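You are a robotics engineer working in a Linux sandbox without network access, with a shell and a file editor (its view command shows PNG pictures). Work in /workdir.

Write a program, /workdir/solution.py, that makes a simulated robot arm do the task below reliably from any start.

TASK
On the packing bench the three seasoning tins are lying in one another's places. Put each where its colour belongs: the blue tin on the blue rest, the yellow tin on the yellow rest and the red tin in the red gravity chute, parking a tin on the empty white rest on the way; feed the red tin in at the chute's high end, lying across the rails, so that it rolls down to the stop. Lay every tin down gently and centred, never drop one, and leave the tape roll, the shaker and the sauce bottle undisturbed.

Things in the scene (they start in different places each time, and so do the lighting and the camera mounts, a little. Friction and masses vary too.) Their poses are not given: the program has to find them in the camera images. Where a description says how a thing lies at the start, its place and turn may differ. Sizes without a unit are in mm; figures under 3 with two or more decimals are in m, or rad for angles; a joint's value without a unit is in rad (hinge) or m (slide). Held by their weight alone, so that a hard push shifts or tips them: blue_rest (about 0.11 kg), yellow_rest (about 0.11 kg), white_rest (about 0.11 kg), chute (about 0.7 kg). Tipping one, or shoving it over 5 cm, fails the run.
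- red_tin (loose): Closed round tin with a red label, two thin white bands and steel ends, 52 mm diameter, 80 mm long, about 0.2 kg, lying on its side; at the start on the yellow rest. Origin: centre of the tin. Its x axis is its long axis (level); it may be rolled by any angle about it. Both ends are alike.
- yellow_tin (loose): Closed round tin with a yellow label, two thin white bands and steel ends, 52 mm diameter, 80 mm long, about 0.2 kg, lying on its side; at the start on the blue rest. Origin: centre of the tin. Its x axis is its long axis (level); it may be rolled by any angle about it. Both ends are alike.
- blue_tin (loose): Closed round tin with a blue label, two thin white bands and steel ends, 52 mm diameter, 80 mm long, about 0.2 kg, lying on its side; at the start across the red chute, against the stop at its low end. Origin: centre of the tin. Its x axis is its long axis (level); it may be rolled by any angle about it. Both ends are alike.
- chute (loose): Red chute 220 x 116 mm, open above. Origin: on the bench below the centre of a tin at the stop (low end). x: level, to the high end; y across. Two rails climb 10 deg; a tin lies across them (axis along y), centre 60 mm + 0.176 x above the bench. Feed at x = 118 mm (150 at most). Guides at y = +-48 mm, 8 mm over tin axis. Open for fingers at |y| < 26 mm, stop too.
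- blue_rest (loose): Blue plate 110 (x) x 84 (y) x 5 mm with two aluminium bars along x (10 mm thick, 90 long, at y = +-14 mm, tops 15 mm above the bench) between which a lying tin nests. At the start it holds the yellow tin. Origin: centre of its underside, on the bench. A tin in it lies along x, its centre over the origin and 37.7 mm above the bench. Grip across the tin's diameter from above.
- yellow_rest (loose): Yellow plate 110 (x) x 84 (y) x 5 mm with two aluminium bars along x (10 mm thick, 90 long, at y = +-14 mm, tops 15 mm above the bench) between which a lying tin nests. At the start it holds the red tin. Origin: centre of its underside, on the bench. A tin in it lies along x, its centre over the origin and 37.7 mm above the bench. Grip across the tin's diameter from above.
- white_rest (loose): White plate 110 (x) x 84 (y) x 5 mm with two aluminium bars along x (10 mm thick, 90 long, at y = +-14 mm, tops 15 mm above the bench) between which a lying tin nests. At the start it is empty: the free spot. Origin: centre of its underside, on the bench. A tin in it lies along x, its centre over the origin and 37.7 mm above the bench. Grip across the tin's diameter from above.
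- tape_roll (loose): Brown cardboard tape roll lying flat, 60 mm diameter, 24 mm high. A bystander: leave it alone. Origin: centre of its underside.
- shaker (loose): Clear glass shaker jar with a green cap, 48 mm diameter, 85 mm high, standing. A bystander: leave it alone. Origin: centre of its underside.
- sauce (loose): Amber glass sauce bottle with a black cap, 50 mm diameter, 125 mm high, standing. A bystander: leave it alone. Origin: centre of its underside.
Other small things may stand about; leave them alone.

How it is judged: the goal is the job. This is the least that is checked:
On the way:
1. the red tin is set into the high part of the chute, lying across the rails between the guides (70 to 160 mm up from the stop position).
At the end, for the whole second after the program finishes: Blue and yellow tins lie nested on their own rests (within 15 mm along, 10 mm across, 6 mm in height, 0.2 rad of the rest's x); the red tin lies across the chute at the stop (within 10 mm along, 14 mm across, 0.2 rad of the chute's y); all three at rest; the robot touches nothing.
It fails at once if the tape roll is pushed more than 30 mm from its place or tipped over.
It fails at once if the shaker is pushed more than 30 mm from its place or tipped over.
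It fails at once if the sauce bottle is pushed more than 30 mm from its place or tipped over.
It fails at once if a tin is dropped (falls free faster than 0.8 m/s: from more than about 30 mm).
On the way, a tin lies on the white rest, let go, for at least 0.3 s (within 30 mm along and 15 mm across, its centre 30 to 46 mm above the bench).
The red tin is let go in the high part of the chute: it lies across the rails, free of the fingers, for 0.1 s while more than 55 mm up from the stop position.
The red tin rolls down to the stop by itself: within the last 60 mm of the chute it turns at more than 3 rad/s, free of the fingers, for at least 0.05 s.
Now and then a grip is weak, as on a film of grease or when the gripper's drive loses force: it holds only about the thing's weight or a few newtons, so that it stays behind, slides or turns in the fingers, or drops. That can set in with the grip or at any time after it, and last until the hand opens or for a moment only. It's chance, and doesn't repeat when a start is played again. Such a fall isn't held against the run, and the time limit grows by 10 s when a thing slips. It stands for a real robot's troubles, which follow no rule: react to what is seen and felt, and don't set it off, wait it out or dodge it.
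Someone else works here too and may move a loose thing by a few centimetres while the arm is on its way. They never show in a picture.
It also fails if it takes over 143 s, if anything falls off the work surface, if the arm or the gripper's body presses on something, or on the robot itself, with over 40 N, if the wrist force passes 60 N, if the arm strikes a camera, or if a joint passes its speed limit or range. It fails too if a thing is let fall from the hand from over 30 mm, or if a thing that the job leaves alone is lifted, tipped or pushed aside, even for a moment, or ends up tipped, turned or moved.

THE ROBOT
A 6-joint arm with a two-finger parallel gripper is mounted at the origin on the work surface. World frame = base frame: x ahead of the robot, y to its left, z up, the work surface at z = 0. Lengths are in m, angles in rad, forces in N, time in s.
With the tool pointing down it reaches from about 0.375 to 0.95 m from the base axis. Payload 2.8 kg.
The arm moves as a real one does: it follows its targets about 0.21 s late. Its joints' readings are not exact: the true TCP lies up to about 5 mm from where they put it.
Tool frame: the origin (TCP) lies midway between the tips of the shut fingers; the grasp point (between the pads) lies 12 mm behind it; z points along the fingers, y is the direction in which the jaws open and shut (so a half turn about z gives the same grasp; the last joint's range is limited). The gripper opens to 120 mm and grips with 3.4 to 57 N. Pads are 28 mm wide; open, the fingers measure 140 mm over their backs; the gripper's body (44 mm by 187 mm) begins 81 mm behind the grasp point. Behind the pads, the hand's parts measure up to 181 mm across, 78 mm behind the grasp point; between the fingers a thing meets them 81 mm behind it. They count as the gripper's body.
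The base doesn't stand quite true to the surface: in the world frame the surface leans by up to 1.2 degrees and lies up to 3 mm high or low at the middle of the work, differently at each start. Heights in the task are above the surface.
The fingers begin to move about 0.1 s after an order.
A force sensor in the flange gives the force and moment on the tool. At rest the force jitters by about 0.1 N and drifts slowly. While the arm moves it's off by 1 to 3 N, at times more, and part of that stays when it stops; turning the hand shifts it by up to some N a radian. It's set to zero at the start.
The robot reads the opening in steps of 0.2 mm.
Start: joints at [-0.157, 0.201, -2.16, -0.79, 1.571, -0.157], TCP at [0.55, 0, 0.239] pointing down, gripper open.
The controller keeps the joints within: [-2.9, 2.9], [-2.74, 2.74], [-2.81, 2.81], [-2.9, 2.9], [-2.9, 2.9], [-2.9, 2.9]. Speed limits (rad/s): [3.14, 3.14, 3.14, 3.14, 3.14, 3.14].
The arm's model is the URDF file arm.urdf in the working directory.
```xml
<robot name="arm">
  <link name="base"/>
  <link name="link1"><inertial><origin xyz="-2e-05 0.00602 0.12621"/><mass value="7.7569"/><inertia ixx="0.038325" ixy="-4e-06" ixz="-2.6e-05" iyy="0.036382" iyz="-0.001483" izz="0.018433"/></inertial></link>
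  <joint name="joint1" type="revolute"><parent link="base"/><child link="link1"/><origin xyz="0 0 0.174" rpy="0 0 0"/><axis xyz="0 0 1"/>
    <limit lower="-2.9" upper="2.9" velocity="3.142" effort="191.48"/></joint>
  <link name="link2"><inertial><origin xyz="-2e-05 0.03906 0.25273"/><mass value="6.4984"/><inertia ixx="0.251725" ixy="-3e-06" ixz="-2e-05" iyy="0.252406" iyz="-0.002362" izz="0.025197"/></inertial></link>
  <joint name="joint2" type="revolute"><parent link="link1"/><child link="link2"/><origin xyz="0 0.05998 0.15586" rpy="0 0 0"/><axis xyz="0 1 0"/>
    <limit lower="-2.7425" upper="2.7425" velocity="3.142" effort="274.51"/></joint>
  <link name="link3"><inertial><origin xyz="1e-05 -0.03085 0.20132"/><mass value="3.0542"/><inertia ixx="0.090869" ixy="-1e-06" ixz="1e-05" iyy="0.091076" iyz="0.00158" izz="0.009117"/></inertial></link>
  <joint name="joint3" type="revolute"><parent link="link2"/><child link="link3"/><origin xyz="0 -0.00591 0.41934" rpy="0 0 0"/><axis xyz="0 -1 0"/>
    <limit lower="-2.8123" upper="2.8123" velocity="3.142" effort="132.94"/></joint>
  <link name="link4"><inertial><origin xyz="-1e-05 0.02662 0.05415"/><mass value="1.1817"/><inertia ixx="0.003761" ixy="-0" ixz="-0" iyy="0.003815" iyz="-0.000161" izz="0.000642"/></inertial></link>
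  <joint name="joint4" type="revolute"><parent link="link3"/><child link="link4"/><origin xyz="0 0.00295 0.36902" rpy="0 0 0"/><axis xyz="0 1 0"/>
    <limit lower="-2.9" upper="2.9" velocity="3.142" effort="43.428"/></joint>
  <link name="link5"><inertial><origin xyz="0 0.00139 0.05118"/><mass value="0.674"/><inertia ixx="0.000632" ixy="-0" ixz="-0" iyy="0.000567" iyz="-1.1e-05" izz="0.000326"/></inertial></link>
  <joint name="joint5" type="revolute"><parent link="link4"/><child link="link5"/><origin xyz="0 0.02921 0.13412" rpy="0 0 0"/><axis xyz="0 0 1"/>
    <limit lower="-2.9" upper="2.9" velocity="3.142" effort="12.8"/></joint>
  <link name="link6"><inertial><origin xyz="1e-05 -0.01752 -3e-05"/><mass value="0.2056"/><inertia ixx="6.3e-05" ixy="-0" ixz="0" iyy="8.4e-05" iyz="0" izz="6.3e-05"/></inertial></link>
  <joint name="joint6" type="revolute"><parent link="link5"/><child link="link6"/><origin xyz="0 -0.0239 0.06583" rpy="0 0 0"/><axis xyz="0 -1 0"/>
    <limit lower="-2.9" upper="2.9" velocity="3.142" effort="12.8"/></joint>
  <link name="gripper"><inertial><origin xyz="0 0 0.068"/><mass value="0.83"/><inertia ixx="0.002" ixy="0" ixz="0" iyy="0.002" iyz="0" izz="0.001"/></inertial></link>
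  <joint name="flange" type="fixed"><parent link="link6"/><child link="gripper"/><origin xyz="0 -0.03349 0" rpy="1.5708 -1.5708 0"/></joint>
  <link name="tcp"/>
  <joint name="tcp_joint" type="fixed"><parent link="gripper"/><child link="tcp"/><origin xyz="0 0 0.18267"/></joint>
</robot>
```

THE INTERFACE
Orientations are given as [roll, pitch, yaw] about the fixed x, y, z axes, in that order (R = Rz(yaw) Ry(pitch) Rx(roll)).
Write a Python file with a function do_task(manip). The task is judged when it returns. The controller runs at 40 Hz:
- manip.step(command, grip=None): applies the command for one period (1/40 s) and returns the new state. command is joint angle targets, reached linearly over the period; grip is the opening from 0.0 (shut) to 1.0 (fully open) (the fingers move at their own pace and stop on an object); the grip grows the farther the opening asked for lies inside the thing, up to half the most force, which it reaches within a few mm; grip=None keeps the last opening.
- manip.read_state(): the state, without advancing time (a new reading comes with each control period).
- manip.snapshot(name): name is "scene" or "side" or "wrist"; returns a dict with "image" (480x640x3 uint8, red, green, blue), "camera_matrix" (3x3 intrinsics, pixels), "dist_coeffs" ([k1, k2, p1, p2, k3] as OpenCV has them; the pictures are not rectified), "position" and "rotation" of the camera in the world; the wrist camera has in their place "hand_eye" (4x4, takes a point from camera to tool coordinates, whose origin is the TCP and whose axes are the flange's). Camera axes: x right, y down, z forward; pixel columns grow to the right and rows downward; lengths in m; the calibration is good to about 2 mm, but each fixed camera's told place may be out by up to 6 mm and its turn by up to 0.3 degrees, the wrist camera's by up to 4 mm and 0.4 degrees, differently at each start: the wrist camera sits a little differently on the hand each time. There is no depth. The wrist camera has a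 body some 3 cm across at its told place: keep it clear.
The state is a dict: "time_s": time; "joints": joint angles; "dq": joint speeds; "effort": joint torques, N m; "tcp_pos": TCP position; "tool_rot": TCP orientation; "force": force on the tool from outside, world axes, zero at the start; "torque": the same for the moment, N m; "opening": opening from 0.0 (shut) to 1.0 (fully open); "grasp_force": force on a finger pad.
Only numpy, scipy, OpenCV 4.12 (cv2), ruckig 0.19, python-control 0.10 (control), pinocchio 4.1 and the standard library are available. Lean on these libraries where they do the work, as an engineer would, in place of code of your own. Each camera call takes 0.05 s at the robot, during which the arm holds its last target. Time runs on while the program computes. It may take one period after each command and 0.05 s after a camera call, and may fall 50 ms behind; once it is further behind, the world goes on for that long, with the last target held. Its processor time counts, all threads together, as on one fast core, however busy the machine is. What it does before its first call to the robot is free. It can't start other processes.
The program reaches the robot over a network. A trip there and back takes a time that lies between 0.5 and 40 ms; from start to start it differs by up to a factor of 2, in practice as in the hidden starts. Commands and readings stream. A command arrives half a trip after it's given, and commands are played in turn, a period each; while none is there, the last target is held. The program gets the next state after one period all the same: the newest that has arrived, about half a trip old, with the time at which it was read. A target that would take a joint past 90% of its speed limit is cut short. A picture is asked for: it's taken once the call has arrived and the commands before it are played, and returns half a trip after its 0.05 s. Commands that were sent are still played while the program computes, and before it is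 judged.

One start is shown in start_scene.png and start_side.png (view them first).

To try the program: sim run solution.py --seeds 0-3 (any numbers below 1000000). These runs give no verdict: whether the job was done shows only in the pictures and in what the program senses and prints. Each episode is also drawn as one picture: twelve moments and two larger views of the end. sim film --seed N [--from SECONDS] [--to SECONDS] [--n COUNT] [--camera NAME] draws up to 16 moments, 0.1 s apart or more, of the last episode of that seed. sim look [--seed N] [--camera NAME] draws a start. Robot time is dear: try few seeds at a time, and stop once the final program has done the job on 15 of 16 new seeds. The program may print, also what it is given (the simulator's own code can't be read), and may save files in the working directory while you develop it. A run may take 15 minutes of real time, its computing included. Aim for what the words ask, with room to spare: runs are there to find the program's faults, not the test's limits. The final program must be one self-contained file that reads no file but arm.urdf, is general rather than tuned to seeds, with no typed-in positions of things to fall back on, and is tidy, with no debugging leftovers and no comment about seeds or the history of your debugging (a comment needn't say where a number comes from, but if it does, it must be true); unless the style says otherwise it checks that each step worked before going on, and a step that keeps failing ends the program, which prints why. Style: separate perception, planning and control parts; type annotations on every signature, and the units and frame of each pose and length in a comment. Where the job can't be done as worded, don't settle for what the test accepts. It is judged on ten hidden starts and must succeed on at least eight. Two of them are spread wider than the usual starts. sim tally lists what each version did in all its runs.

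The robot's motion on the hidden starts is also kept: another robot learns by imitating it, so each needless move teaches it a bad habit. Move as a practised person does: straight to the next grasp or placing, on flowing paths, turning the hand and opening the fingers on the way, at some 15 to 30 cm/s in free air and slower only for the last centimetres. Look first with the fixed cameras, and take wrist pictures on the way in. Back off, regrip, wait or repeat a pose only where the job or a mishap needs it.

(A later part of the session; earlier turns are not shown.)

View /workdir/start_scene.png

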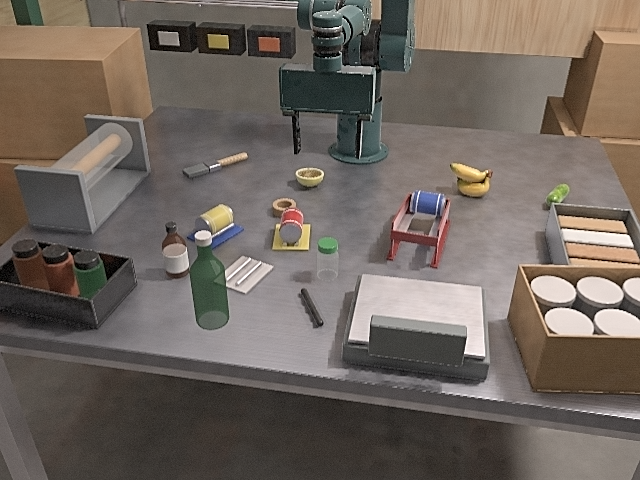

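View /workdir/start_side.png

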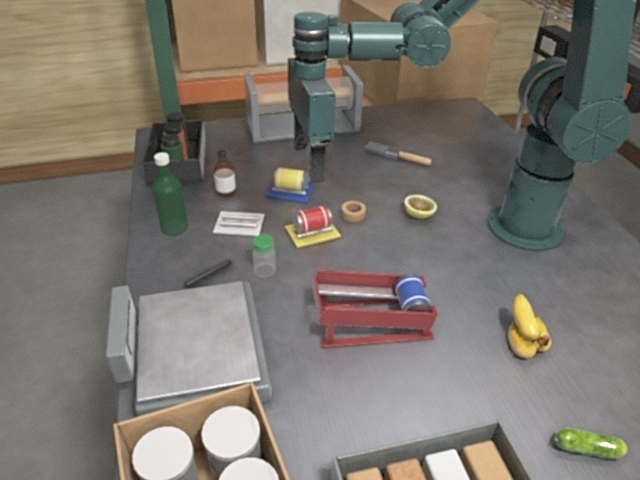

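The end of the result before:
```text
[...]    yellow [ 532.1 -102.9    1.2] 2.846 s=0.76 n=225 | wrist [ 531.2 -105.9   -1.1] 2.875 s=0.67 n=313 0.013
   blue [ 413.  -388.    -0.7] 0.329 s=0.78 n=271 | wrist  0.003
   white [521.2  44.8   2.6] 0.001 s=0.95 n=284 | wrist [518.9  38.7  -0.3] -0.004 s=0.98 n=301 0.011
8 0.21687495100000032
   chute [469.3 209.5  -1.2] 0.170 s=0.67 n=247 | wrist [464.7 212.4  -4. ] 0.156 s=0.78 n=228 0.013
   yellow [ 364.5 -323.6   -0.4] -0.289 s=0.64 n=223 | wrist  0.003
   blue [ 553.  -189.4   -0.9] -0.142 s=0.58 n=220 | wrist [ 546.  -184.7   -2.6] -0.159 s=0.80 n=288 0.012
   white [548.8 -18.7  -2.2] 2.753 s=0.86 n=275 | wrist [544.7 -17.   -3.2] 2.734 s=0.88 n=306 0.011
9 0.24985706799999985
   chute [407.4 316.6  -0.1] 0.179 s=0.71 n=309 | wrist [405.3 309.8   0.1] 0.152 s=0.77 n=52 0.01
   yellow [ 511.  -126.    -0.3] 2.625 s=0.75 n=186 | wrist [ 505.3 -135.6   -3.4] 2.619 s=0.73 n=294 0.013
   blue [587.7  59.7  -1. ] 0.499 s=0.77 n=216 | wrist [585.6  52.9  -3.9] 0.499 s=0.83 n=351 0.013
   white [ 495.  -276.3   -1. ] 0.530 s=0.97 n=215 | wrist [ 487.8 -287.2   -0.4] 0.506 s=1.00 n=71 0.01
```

```bash
cd /workdir; cat > t2.py <<'E'
from dev import *
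np.set_printoptions(precision=1)
log,pics=pickle.load(open('data/explore.pkl','rb'))
V=[mkview(pics[i][2],pics[i][3]) for i in (1,2)];F=survey(V)
th={n:(HOLDERS[n],f.pose) for n,f in F.items()}
th.update({t+'T':(TINS[t],F[n].pose@resting_seat(n)) for n,t in START.items()})
L=[]
for i in (0,6,7,8,9,10,11,12,13,14,15,16,17):
    n,tag,p,a,b,k=pics[i];print(i,tag)
    for nm,s in ((('a',a),('b',b)) if tag=='moving' else (('b',b),)):
        W=mkview(p,s);cur=dict(th)
        for n in ('chute','blueT','yellow','redT','blue','yellowT'):
            w=track(W,*cur[n],[x for k,x in cur.items() if k!=n],HOLDER_FREEDOM if n[-1]!='T' else SEATED_FREEDOM)
            if w.support>.5 and w.count>60:
                cur[n]=(cur[n][0],w.pose)
                hn={'blueT':'chute','redT':'yellow','yellowT':'blue'}.get(n)
                print('   ',nm,n,fmt(w),relative(cur[hn][1],w.pose)[:3,3]*1e3 if hn else '')
    if i in(6,12,13,15): L.append(draw(W,list(cur.values()),1.5))
cv2.imwrite('pics/a.png',mosaic(L,2))
E
python3 t2.py
```

View /workdir/pics/a.png

```text
0 still
    b chute [425.9 254.9   7. ] -0.302 s=0.71 n=166 
    b blueT [423.3 254.3  62.9] 1.294 s=0.90 n=72 [-2.3 -1.3 55.9]
    b yellow [432.1  12.1   5. ] 2.549 s=0.79 n=156 
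    b redT [428.6  12.3  36.5] 2.542 s=0.71 n=236 [ 3.   1.8 31.4]
    b blue [628.9 -52.9  -3.6] 0.274 s=1.00 n=124 
    b yellowT [626.2 -53.5  36.6] 0.282 s=0.76 n=254 [-2.7  0.2 40.2]
6 still
    b chute [422.9 259.7  -3.6] -0.297 s=0.89 n=84 
    b yellow [431.1  11.9   3.3] 2.546 s=0.78 n=121 
    b redT [429.1  11.2  39.5] 2.562 s=0.79 n=66 [ 1.2  1.8 36.2]
    b blue [628.9 -52.9  -4.2] 0.272 s=0.99 n=124 
    b yellowT [625.9 -53.   36.8] 0.269 s=0.74 n=240 [-3.   0.7 40.9]
7 moving
    a chute [425.1 257.9  -3.6] -0.297 s=0.90 n=85 
    a yellow [433.9   9.9   3.9] 2.548 s=0.75 n=125 
    a redT [430.7   9.3  38.4] 2.562 s=0.83 n=86 [ 2.4  2.3 34.5]
    a blue [631.7 -55.   -3.4] 0.273 s=0.98 n=106 
    a yellowT [628.4 -55.1  37.2] 0.268 s=0.75 n=242 [-3.2  0.8 40.6]
    b chute [417.9 264.6  -3.9] -0.298 s=0.85 n=87 
    b yellow [426.2  16.9   3.1] 2.549 s=0.77 n=116 
    b redT [423.6  16.1  38.4] 2.563 s=0.82 n=86 [ 1.7  2.1 35.3]
    b blue [623.8 -47.9  -4.7] 0.273 s=0.95 n=127 
    b yellowT [620.8 -48.1  36.1] 0.268 s=0.73 n=241 [-3.   0.7 40.8]
8 moving
    a chute [429.8 249.8   8.7] -0.299 s=0.77 n=119 
    a yellow [435.2   8.1   4.5] 2.544 s=0.79 n=115 
    a redT [432.4   7.3  38.5] 2.560 s=0.69 n=152 [ 1.9  2.2 34.1]
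    a blue [632.5 -56.9  -2.8] 0.274 s=0.98 n=125 
    a yellowT [629.9 -58.1  37.9] 0.277 s=0.77 n=239 [-2.8 -0.5 40.7]
    b chute [418.8 261.9   8.8] -0.298 s=0.75 n=119 
    b yellow [424.4  20.2   5.1] 2.548 s=0.77 n=109 
    b redT [421.4  19.5  38.5] 2.560 s=0.68 n=150 [ 2.1  2.3 33.4]
    b blue [621.5 -44.6  -1.4] 0.273 s=0.71 n=131 
    b yellowT [619.  -45.9  37.9] 0.278 s=0.78 n=241 [-2.7 -0.6 39.3]
9 moving
    a chute [429.1 251.1   4. ] -0.298 s=0.81 n=136 
    a blueT [426.5 251.1  60.7] 1.287 s=0.89 n=133 [-2.5 -0.3 56.7]
    a yellow [435.4   7.9   5.1] 2.545 s=0.68 n=127 
    a redT [432.1   6.7  36.8] 2.555 s=0.66 n=217 [ 2.   2.9 31.7]
    a blue [633.2 -56.6   1.9] 0.275 s=0.76 n=65 
    a yellowT [629.9 -58.1  34.5] 0.279 s=0.93 n=190 [-3.7 -0.6 32.5]
    b chute [418.3 262.7   4.2] -0.297 s=0.80 n=138 
    b blueT [415.6 262.8  60.6] 1.287 s=0.91 n=135 [-2.6 -0.1 56.4]
    b yellow [425.3  19.7   7. ] 2.545 s=0.70 n=114 
    b redT [421.6  18.2  36.9] 2.556 s=0.67 n=215 [ 2.3  3.4 29.9]
    b blue [622.4 -45.4  -0.3] 0.275 s=0.83 n=83 
    b yellowT [619.3 -46.5  34.5] 0.280 s=0.93 n=190 [-3.3 -0.1 34.8]
10 still
    b chute [425.5 254.8   2.7] -0.295 s=0.71 n=167 
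    b blueT [424.  253.4  61.3] 1.302 s=0.93 n=149 [-1.1 -1.4 58.7]
    b yellow [431.6  12.3   6.3] 2.543 s=0.74 n=107 
    b redT [429.   10.2  35.9] 2.552 s=0.91 n=227 [ 1.   3.2 29.6]
    b yellowT [626.1 -51.7  42.1] 0.285 s=0.96 n=83 [-3.9 -1.2 40.1]
11 still
    b chute [426.7 253.    5.4] -0.289 s=0.85 n=130 
12 still
    b chute [425.5 251.2   3. ] -0.289 s=0.87 n=203 
    b blueT [424.4 249.7  63. ] 1.268 s=0.75 n=233 [-0.8 -1.5 60.1]
13 still
    b chute [425.5 250.5   3.2] -0.286 s=0.88 n=141 
    b blueT [424.4 248.8  63.6] 1.264 s=0.86 n=87 [-0.6 -1.8 60.4]
14 still
    b chute [425.8 251.7   4.1] -0.288 s=0.62 n=96 
    b blueT [424.  251.   62.7] 1.286 s=0.88 n=73 [-1.5 -1.2 58.6]
15 still
    b chute [425.2 255.4   2.8] -0.298 s=0.78 n=211 
    b blueT [421.9 254.9  60. ] 1.290 s=0.91 n=116 [-3.  -1.2 57.2]
16 still
    b chute [426.9 252.8   3.2] -0.289 s=0.79 n=170 
    b blueT [425.8 251.9  61.9] 1.288 s=0.89 n=229 [-0.8 -0.9 58.7]
17 still
    b chute [425.6 253.6   3.9] -0.292 s=0.66 n=170 
    b blueT [424.1 252.8  64.8] 1.250 s=0.92 n=168 [-1.3 -1.  60.9]
    b redT [434.2  12.2  40.8] 2.540 s=0.88 n=83 [-5.7 -2.6 39. ]
```

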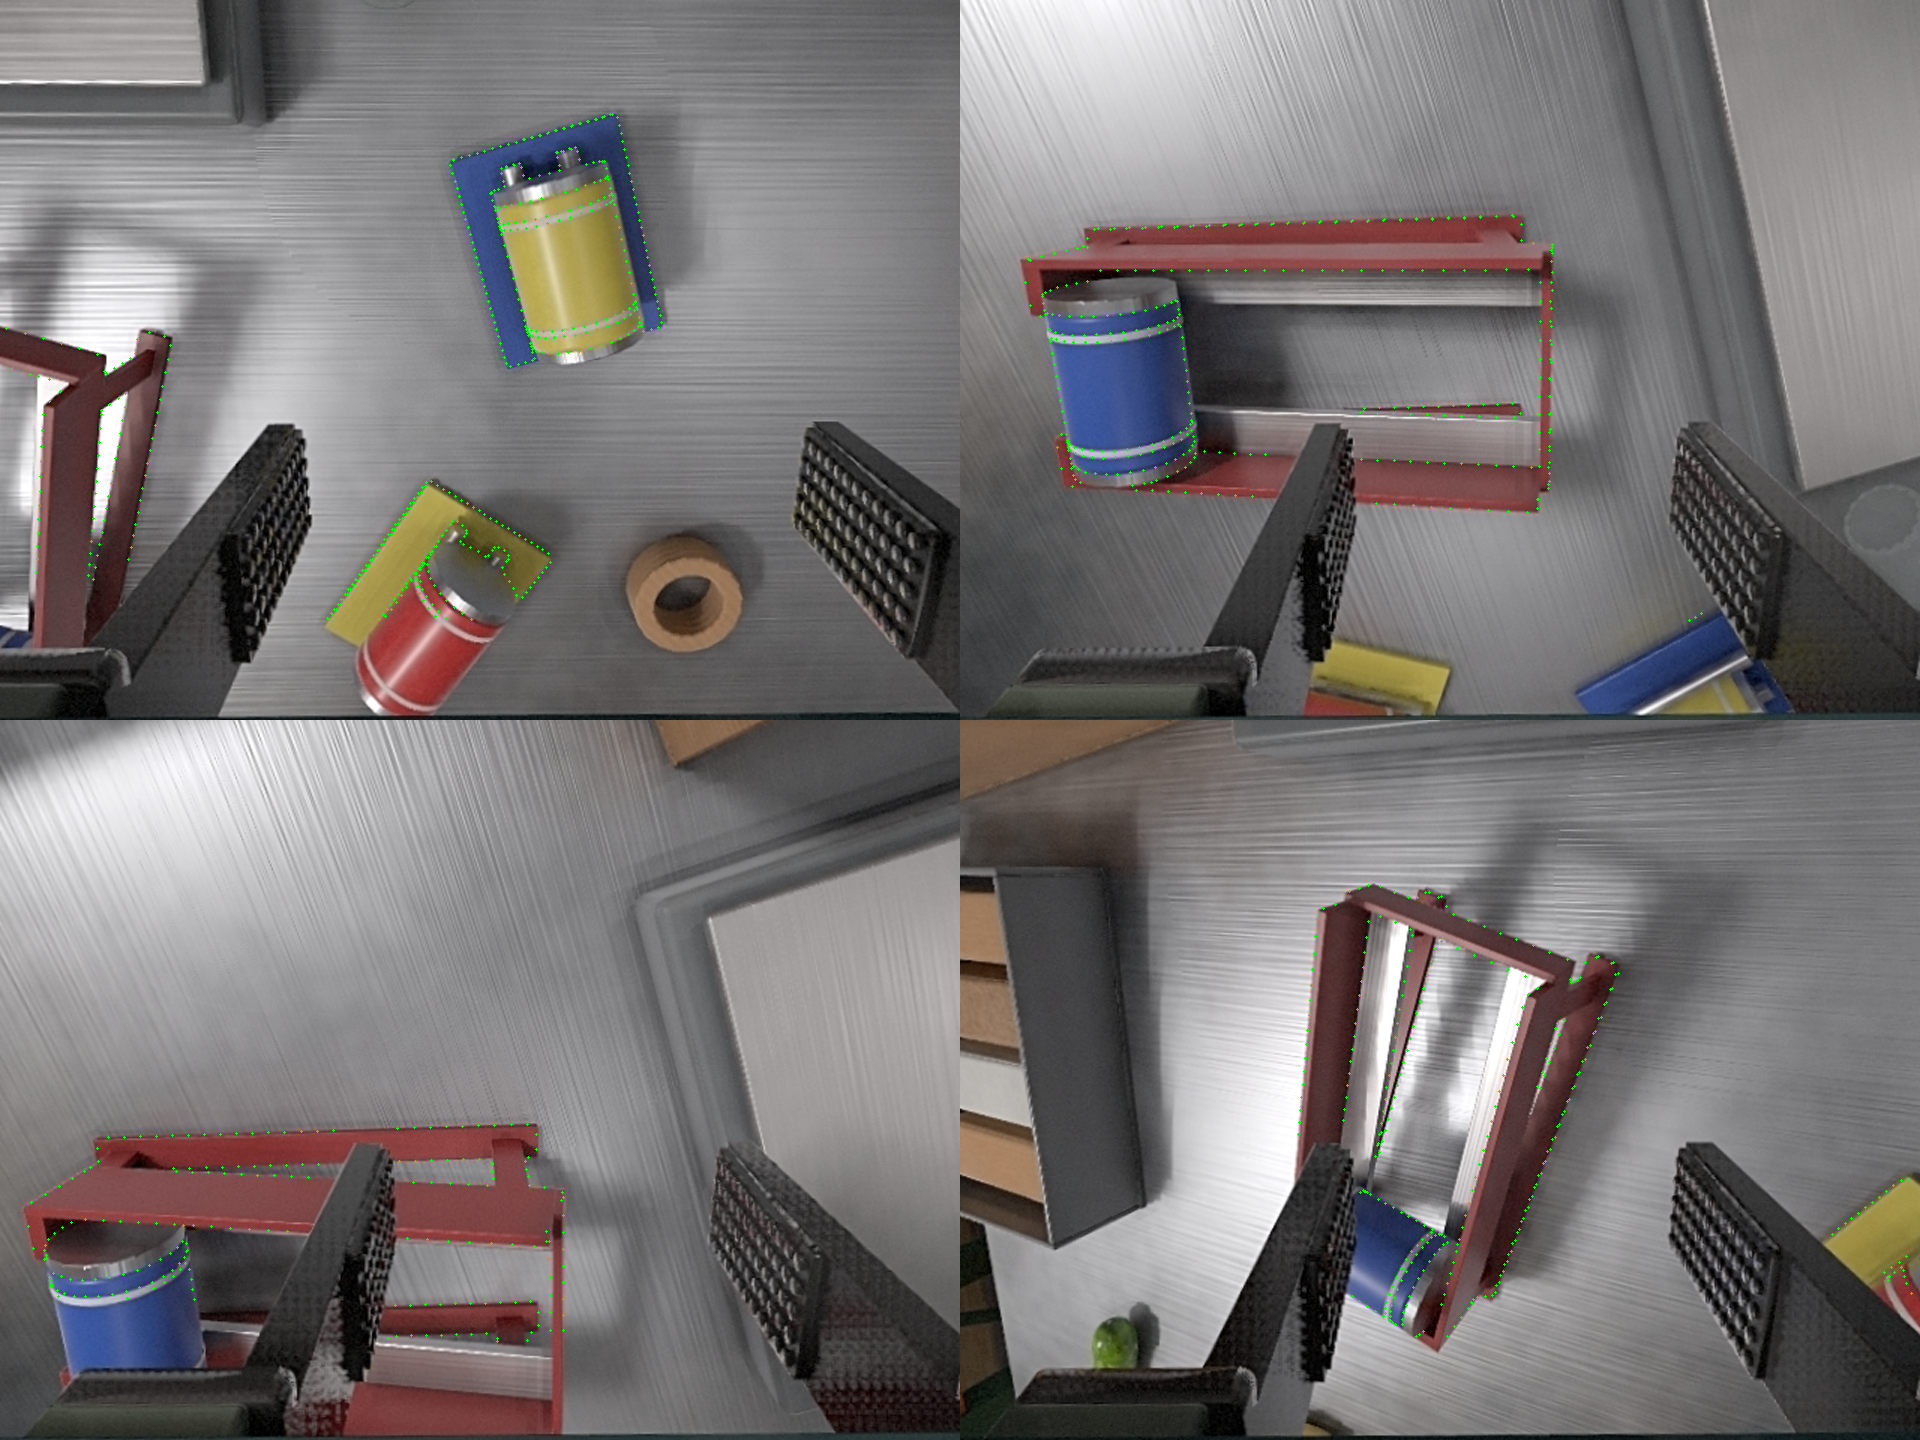

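```bash
cd /workdir; sed -i 's/box((-24, 24), (-95, 95), (-175, -90), HAND)/box((-23, 23), (-95, 95), (-175, -98), HAND)/; s/(-92, -76), HAND/(-100, -78), HAND/; s/box((-20, 20), (s \* (h - 2)/box((-18, 18), (s * (h - 2)/' src/0_head.py
cat > t3.py <<'E'
from dev import *
np.set_printoptions(precision=1)
def fingers(h):
    return Body([s for k in(-1,1) for s in (box((-14,14),(k*(h+3.5),k*(h+10)),(-60,0),FINGER),box((-15,15),(k*(h-1),k*(h+4)),(-80,-1),HAND),box((-15,15),(k*(h-1),k*(h+12)),(-80,-58),HAND))],.002)
L=[];X=[]
log,pics=pickle.load(open('data/explore.pkl','rb'))
D=[pickle.load(open(f'data/s{i}.pkl','rb')) for i in range(10)]
D+=[dict(wrist=pics[i][2],state=pics[i][4]) for i in (3,4,6,10,12,16)]
for i,d in enumerate(D):
    W=mkview(d['wrist'],d['state']);T=toolpose(d['state']);W.hand=(Body([box((0,1),(0,1),(-300,-299),HAND)]),T)
    B=fingers(d['state']['opening']*60)
    sh=grid(span(.005,.001),span(.005,.001),span(.005,.0025))@T[:3,:3].T
    sc,p=search(W,visible_edges(W,B,T,[]),[T],sh,.001)
    f=refine(W,B,p,[],(.004,.004,.004,0,0,0),.001);x=relative(T,f.pose)[:3,3]*1e3;X.append(x)
    print(i,x,f.support,f.count);L.append(draw(W,[(B,f.pose)],1.5)[390:,60:])
print(np.mean(X[:10],0),np.std(X[:10],0))
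cv2.imwrite('pics/a.png',mosaic(L[:8],2))
E
python3 t3.py
cat > t4.py <<'E'
from dev import *
np.set_printoptions(precision=1)
log,pics=pickle.load(open('data/explore.pkl','rb'))
D=[pickle.load(open(f'data/s{i}.pkl','rb')) for i in range(10)]
FF=[survey([mkview(d[n],d['state']) for n in('scene','side')]) for d in D]
for sig in (0,2,5):
 for under in (0,4.8):
  for c in ('yellow','blue'): HOLDERS[c]=Body([box((-55, 55), (-42, 42), (under, 5), COLOURS[c])]+ [cylinder((-45, 45), y, 10, 5, STEEL) for y in (-14, 14)], 0.004)
  out={'yellow':[],'blue':[],'chute':[]};ss=[]
  for d,F in zip(D,FF):
    W=mkview(d['wrist'],d['state'])
    if sig:
        im=cv2.GaussianBlur(W.img[:,:,::-1].astype('f4'),(3,3),.6);r,g,b=cv2.split(im);l=(r+g+b)/3+30;lb=cv2.GaussianBlur(l,(0,0),sig)
        W.features=cv2.merge([h-np.median(h) for h in ((r-g)/lb,(g-b)/lb)]+[cv2.log(l)])
    for n,t in START.items():
        p=F[n].pose;tp=p@resting_seat(n)
        a=track(W,TINS[t],tp,[(HOLDERS[n],p)],SEATED_FREEDOM,.02)
        if a.count<130 or a.support<.5: continue
        b=track(W,HOLDERS[n],a.pose@np.linalg.inv(resting_seat(n)),[(TINS[t],a.pose)],HOLDER_FREEDOM,.01)
        a=refine(W,TINS[t],a.pose,[(HOLDERS[n],b.pose)],SEATED_FREEDOM)
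        out[n].append((a.pose[2,3]-b.pose[2,3]-resting_seat(n)[2,3])*1e3);ss.append((a.support,b.support))
  print(sig,under,{k:np.array(v) for k,v in out.items()},np.mean(ss,0)*100)
E
python3 t4.py
```

View /workdir/pics/a.png

```text
0 [-5.  -3.1 -4.2] 0.9636363636363637 55
1 [-4.2  2.2  5.5] 0.9272727272727274 55
2 [-5.2 -3.7 -4.7] 0.7454545454545455 55
3 [-1.3 -3.2  5.8] 0.8813559322033893 59
4 [-1.1 -3.9 -5.1] 0.7777777777777777 54
5 [4.1 0.  2.3] 0.925925925925926 54
6 [-1.5 -2.1 -5.3] 0.8301886792452828 53
7 [-2.1  3.2  5.6] 0.9074074074074074 54
8 [-5.   4.9  6.6] 0.9245283018867922 53
9 [ 1.6  0.8 -0.6] 0.9230769230769234 52
10 [-0.7  0.8 -1. ] 0.7540983606557378 61
11 [-0.4  0.4 -1.7] 0.737704918032787 61
12 [-5.  -3.1 -1.3] 0.8928571428571433 56
13 [-5.  -3.2 -4.7] 0.8703703703703705 54
14 [-5.  -1.8  0.2] 0.7500000000000007 60
15 [-5.2 -1.7  4.4] 0.9000000000000007 60
[-2.  -0.5  0.6] [2.9 3.  4.8]
0 0 {'yellow': array([-4.1, -0.1, -3.5, -7.8, -7.7]), 'blue': array([2.6, 8.4, 2.5, 9.7, 3. , 2.6]), 'chute': array([ 1.9, -0.6])} [81.3 87.2]
0 4.8 {'yellow': array([ -8.6,  -0.4, -11. ,  -9.2,  -8.5]), 'blue': array([2.2, 9.5, 2.4, 9.8, 0.3, 2.5]), 'chute': array([ 1.9, -0.6])} [81.  86.8]
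2 0 {'yellow': array([-3.1, -7.4, -4.7, -4.1]), 'blue': array([3.7, 9.5, 4. , 8.3, 4.8, 4.4]), 'chute': array([-4.8,  1.6, -0.9])} [78.  85.6]
2 4.8 {'yellow': array([-5.7, -8.8, -4.8, -4.4]), 'blue': array([ 3.1, 10.7,  4.3,  8.5,  3.3,  4.3]), 'chute': array([-4.8,  1.6, -0.9])} [77.4 84.4]
5 0 {'yellow': array([ 0.3, -3. , -2.5, -1. ]), 'blue': array([2.4, 7.1, 3.1, 6.1, 4.4, 3.3]), 'chute': array([ 1.3, -0.8])} [89. 89.]
5 4.8 {'yellow': array([-2.8, -4.1, -2.5, -1.5]), 'blue': array([2. , 7.7, 3.1, 6.3, 2.2, 3.2]), 'chute': array([ 1.3, -0.8])} [88.7 88. ]
```

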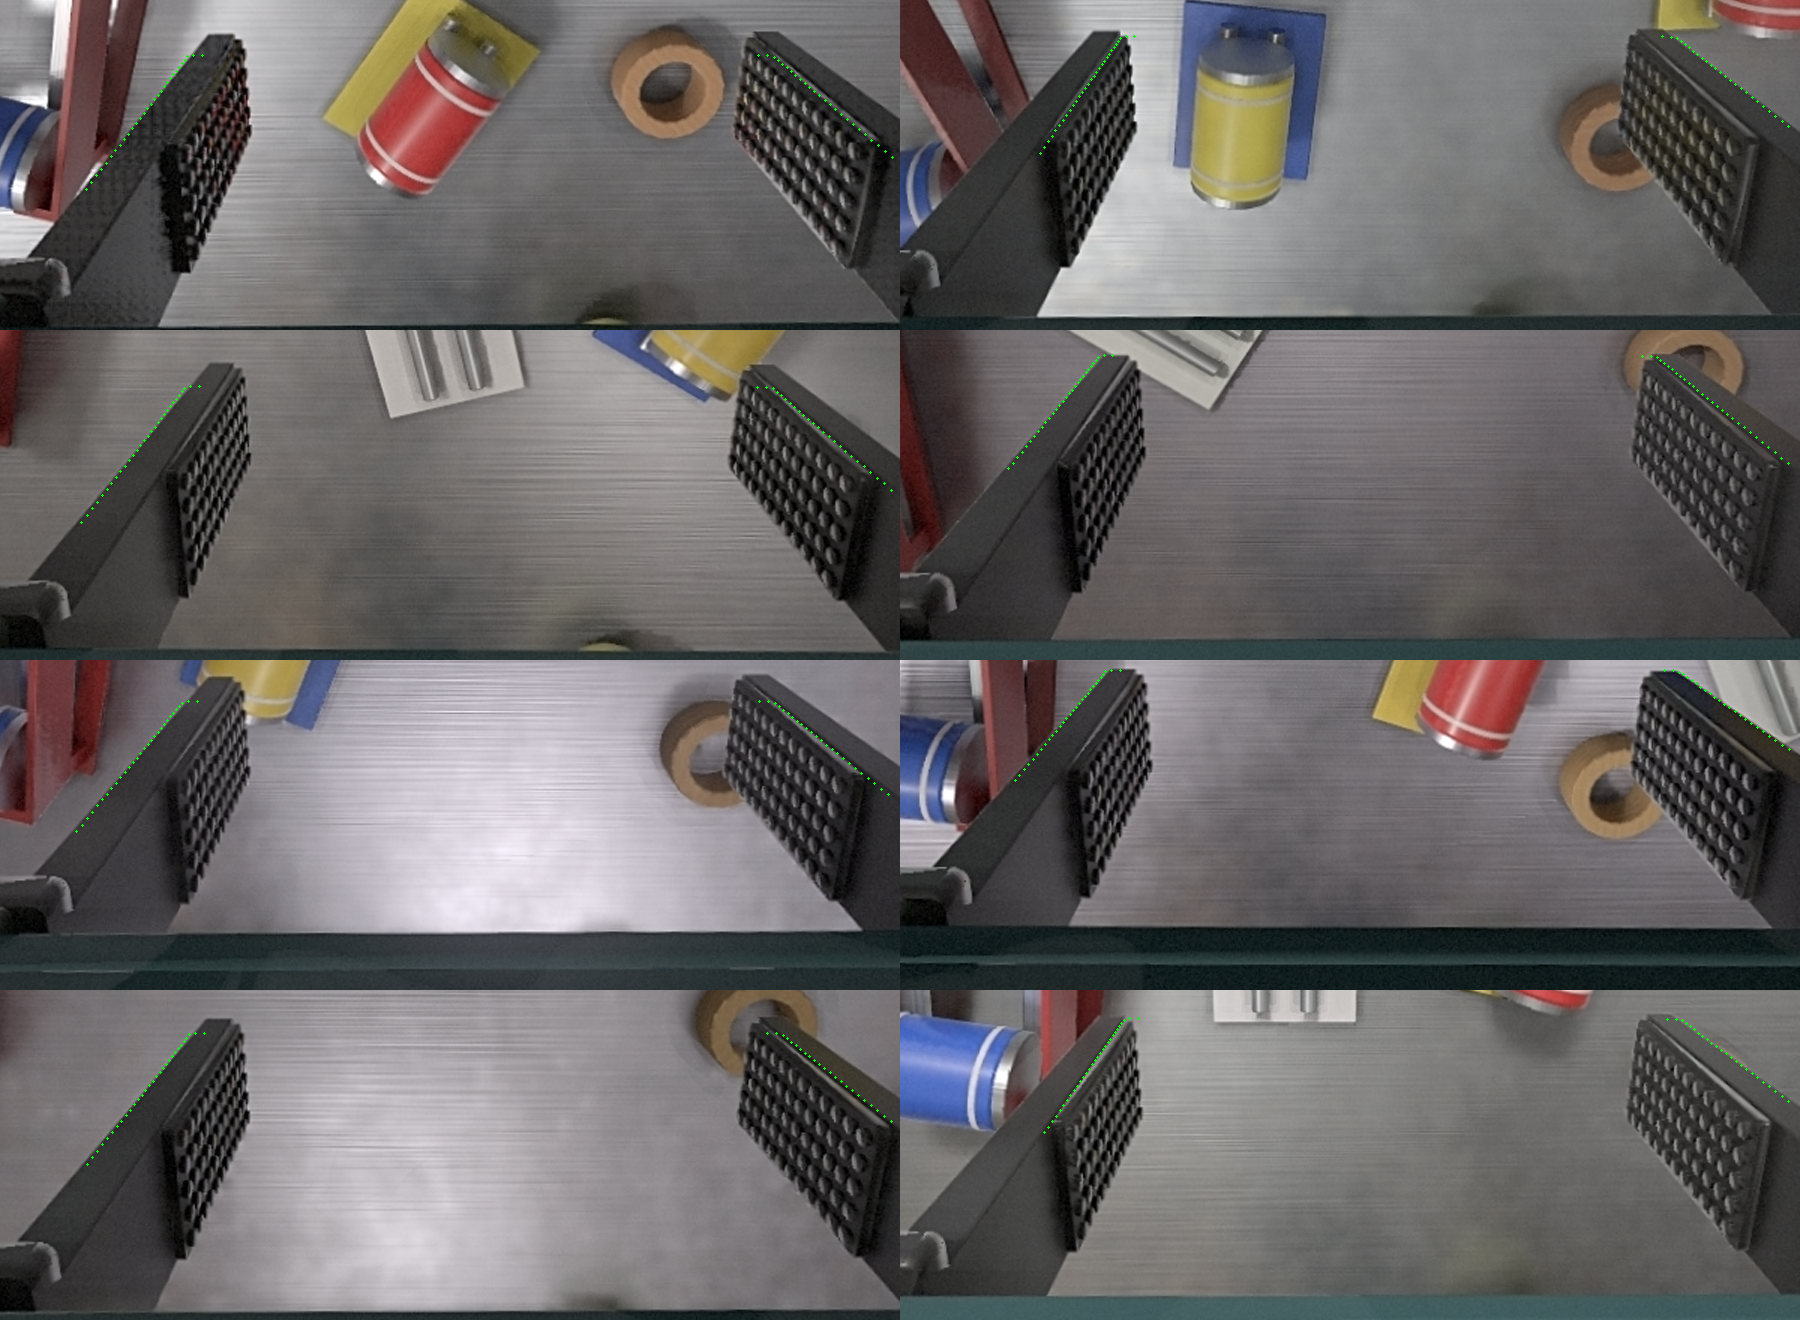

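```bash
cd /workdir; python3 - <<'E'
import re
p='src/0_head.py';s=open(p).read()
s=s.replace('''HUES = np.zeros((9, 2))                    # (R - G, G - B) over brightness, by material
HUES[[RED, YELLOW, BLUE]] = (0.9, 0.0), (0.1, 0.6), (-0.3, -0.55)''','''TINTS = np.zeros((9, 3))    # R - G, G - B and brightness against the bench, by material
TINTS[[RED, YELLOW, BLUE, FINGER]] = (0.9, 0, 0), (0.1, 0.6, 0), (-0.3, -0.55, 0), (0, 0, -1)''')
s=s.replace('''TINS = {name''','''def finger_backs(gap: float) -> Body:
    """The fingers' plain backs and tips at this opening (m); tool frame."""
    h = 500 * gap
    solids = []
    for s in (-1, 1):
        solids += [box((-14, 14), (s * (h + 3.5), s * (h + 10)), (-60, 0), FINGER),
                   box((-15, 12), (s * (h - 1), s * (h + 4)), (-80, -1), HAND),
                   box((-15, 15), (s * (h - 1), s * (h + 12)), (-80, -58), HAND)]
    return Body(solids, 0.0015)


TINS = {name''')
open(p,'w').write(s)
p='src/1_vision.py';s=open(p).read()
s=s.replace('''        hues = [(red - green) / light, (green - blue) / light]
''','''        ambient = cv2.blur(light, (15, 15))
        hues = [(red - green) / ambient, (green - blue) / ambient]
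''')
s=s.replace('''    hues: Array          # unit change of hue along the normal; zero between two greys''','''    changes: Array       # unit change of features along the normal; zero for white on grey''')
s=s.replace('self.hues[keep]','self.changes[keep]')
s=s.replace('''        hues = (self.hues / COLOUR_STEP).astype(np.float32)
        strength = change[..., 0] * hues[:, 0] + change[..., 1] * hues[:, 1]
        grey = ~self.hues.any(1)''','''        expected = (self.changes / COLOUR_STEP).astype(np.float32)
        strength = sum(change[..., i] * expected[:, i] for i in range(3))
        grey = ~self.changes.any(1)''')
s=s.replace('''    hues = HUES[ahead] - HUES[behind]
    size = np.linalg.norm(hues, axis=1, keepdims=True)
    grey = np.isin(ahead, (WHITE, FINGER)) != np.isin(behind, (WHITE, FINGER))''','''    changes = TINTS[ahead] - TINTS[behind]
    size = np.linalg.norm(changes, axis=1, keepdims=True)
    grey = (ahead == WHITE) != (behind == WHITE)''').replace('(hues / np.maximum','(changes / np.maximum')
open(p,'w').write(s)
p='src/2_survey.py';s=open(p).read()
s=s.replace('HUES[colour] / np.linalg.norm(HUES[colour])','TINTS[colour, :2] / np.linalg.norm(TINTS[colour])')
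open(p,'w').write(s)
E
sed -i "s/B=fingers(d\['state'\]\['opening'\]\*60)/B=finger_backs(d['state']['opening']*.12)/" t3.py; python3 t3.py; python3 t1.py | cut -c1-60 | head -50
```

View /workdir/pics/a.png

```text
0 [-0.6  0.6 -0.9] 0.8147726413162109 78
1 [-0.  -3.3  0.3] 0.809093511858291 82
2 [-1.5 -0.4  0.5] 0.796546852226677 80
3 [-1.3 -3.2  5.7] 0.6799298771942166 86
4 [ 2.4 -0.5  3.7] 0.6892522678733225 81
5 [4.1 0.  2.5] 0.8710218157893601 80
6 [-2.9 -3.1  4.9] 0.789084534290383 86
7 [-5.   0.   2.4] 0.9264079970055169 81
8 [ 0.4 -2.4 -0.6] 0.7522997500935779 81
9 [ 1.6  0.8 -0.6] 0.8683057395189941 77
10 [-5.1 -1.8 -0.1] 0.7133032654063226 89
11 [-0.8  0.5 -0.4] 0.7200849727716718 91
12 [-0.7  0.5 -0. ] 0.802462106886035 78
13 [-0.6  0.4 -0.2] 0.8569215266744495 78
14 [-5.1 -1.7  0.6] 0.7049721429499753 89
15 [-0.7  0.6 -0.8] 0.696641020493628 89
[-0.3 -1.2  1.8] [2.5 1.6 2.3]
0 0.22430541699999995
   chute [425.4 255.8   3.3] -0.284 s=0.79 n=320 | wrist [42
   yellow [429.2  13.8   3. ] 2.554 s=0.88 n=212 | wrist [42
   blue [628.5 -49.9   2.5] 0.271 s=0.86 n=268 | wrist [626.
   white [ 575.8 -385.4   -0.2] 2.502 s=0.95 n=280 | wrist  
1 0.22386595899999984
   chute [389.8 241.9  -0.5] 0.279 s=0.82 n=307 | wrist [384
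   yellow [ 528.1 -226.    -0.9] 0.056 s=0.90 n=263 | wrist 
   blue [427.1  56.   -0.2] -0.097 s=0.86 n=264 | wrist [422
   white [ 682.9 -118.4   -2.2] 0.242 s=0.97 n=288 | wrist [
2 0.2164985989999999
   chute [460.7 325.8   1.9] -0.244 s=0.82 n=333 | wrist [45
   yellow [ 567.7 -289.6   -1.7] 2.700 s=0.81 n=190 | wrist 
   blue [ 516.2 -137.7   -0.2] 2.604 s=0.71 n=193 | wrist [ 
   white [500.3  18.4  -0.1] 0.251 s=0.98 n=284 | wrist [490
3 0.26085296
   chute [364.3 322.3  -1.5] 0.048 s=0.78 n=309 | wrist [362
   yellow [ 643.4 -277.3   -0.7] 0.013 s=0.86 n=213 | wrist 
   blue [ 547.6 -397.8   -1.5] 2.686 s=0.70 n=185 | wrist  0
   white [502.9 109.2  -2.4] 1.005 s=0.98 n=288 | wrist [499
4 0.20769511800000018
   chute [453.3 266.2   1.6] -0.247 s=0.70 n=323 | wrist [45
   yellow [ 519.2 -371.1    2.9] -0.016 s=0.78 n=204 | wrist
   blue [505.4  97.2  -0. ] 2.711 s=0.48 n=165 | wrist [509.
   white [582.  -64.    2.9] -0.025 s=0.87 n=306 | wrist [58
5 0.22341063699999975
   chute [439.8 235.2   0.7] -0.128 s=0.75 n=328 | wrist [44
   yellow [487.  -75.3  -1.5] 2.804 s=0.82 n=229 | wrist [48
   blue [ 643.9 -224.9   -1.7] 2.625 s=0.68 n=214 | wrist [ 
   white [ 487.8 -259.6   -3.7] 0.494 s=0.97 n=223 | wrist [
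6 0.22589479099999998
   chute [458.5 340.8  -0. ] -0.075 s=0.57 n=318 | wrist [45
   yellow [ 365.8 -315.6   -0.9] 0.431 s=0.86 n=286 | wrist 
   blue [ 674.5 -195.9   -1. ] -0.199 s=0.75 n=223 | wrist [
   white [559.7 -17.3  -0.7] 0.323 s=0.89 n=288 | wrist [556
7 0.22271885700000027
   chute [461.5 212.6   3.7] -0.175 s=0.79 n=322 | wrist [46
   yellow [ 533.1 -100.4    2.6] 2.867 s=0.92 n=207 | wrist 
   blue [ 417.  -385.     0.8] 0.397 s=0.85 n=280 | wrist  0
   white [521.2  44.8   2.6] 0.001 s=0.95 n=284 | wrist [518
8 0.2504907380000003
   chute [478.1 208.8  -0. ] 0.169 s=0.54 n=248 | wrist [464
   yellow [ 365.4 -323.7   -0.6] 2.853 s=0.63 n=224 | wrist 
   blue [ 551.3 -189.    -0.3] -0.148 s=0.45 n=221 | wrist [
   white [548.8 -18.7  -2.2] 2.753 s=0.86 n=275 | wrist [544
9 0.22864393400000038
   chute [406.4 316.9  -0.1] 0.180 s=0.71 n=314 | wrist [405
   yellow [ 508.7 -125.9   -0.6] 2.598 s=0.83 n=189 | wrist 
   blue [588.3  60.9  -0.8] 0.475 s=0.78 n=223 | wrist [585.
   white [ 495.  -276.3   -1. ] 0.529 s=0.97 n=217 | wrist [
```

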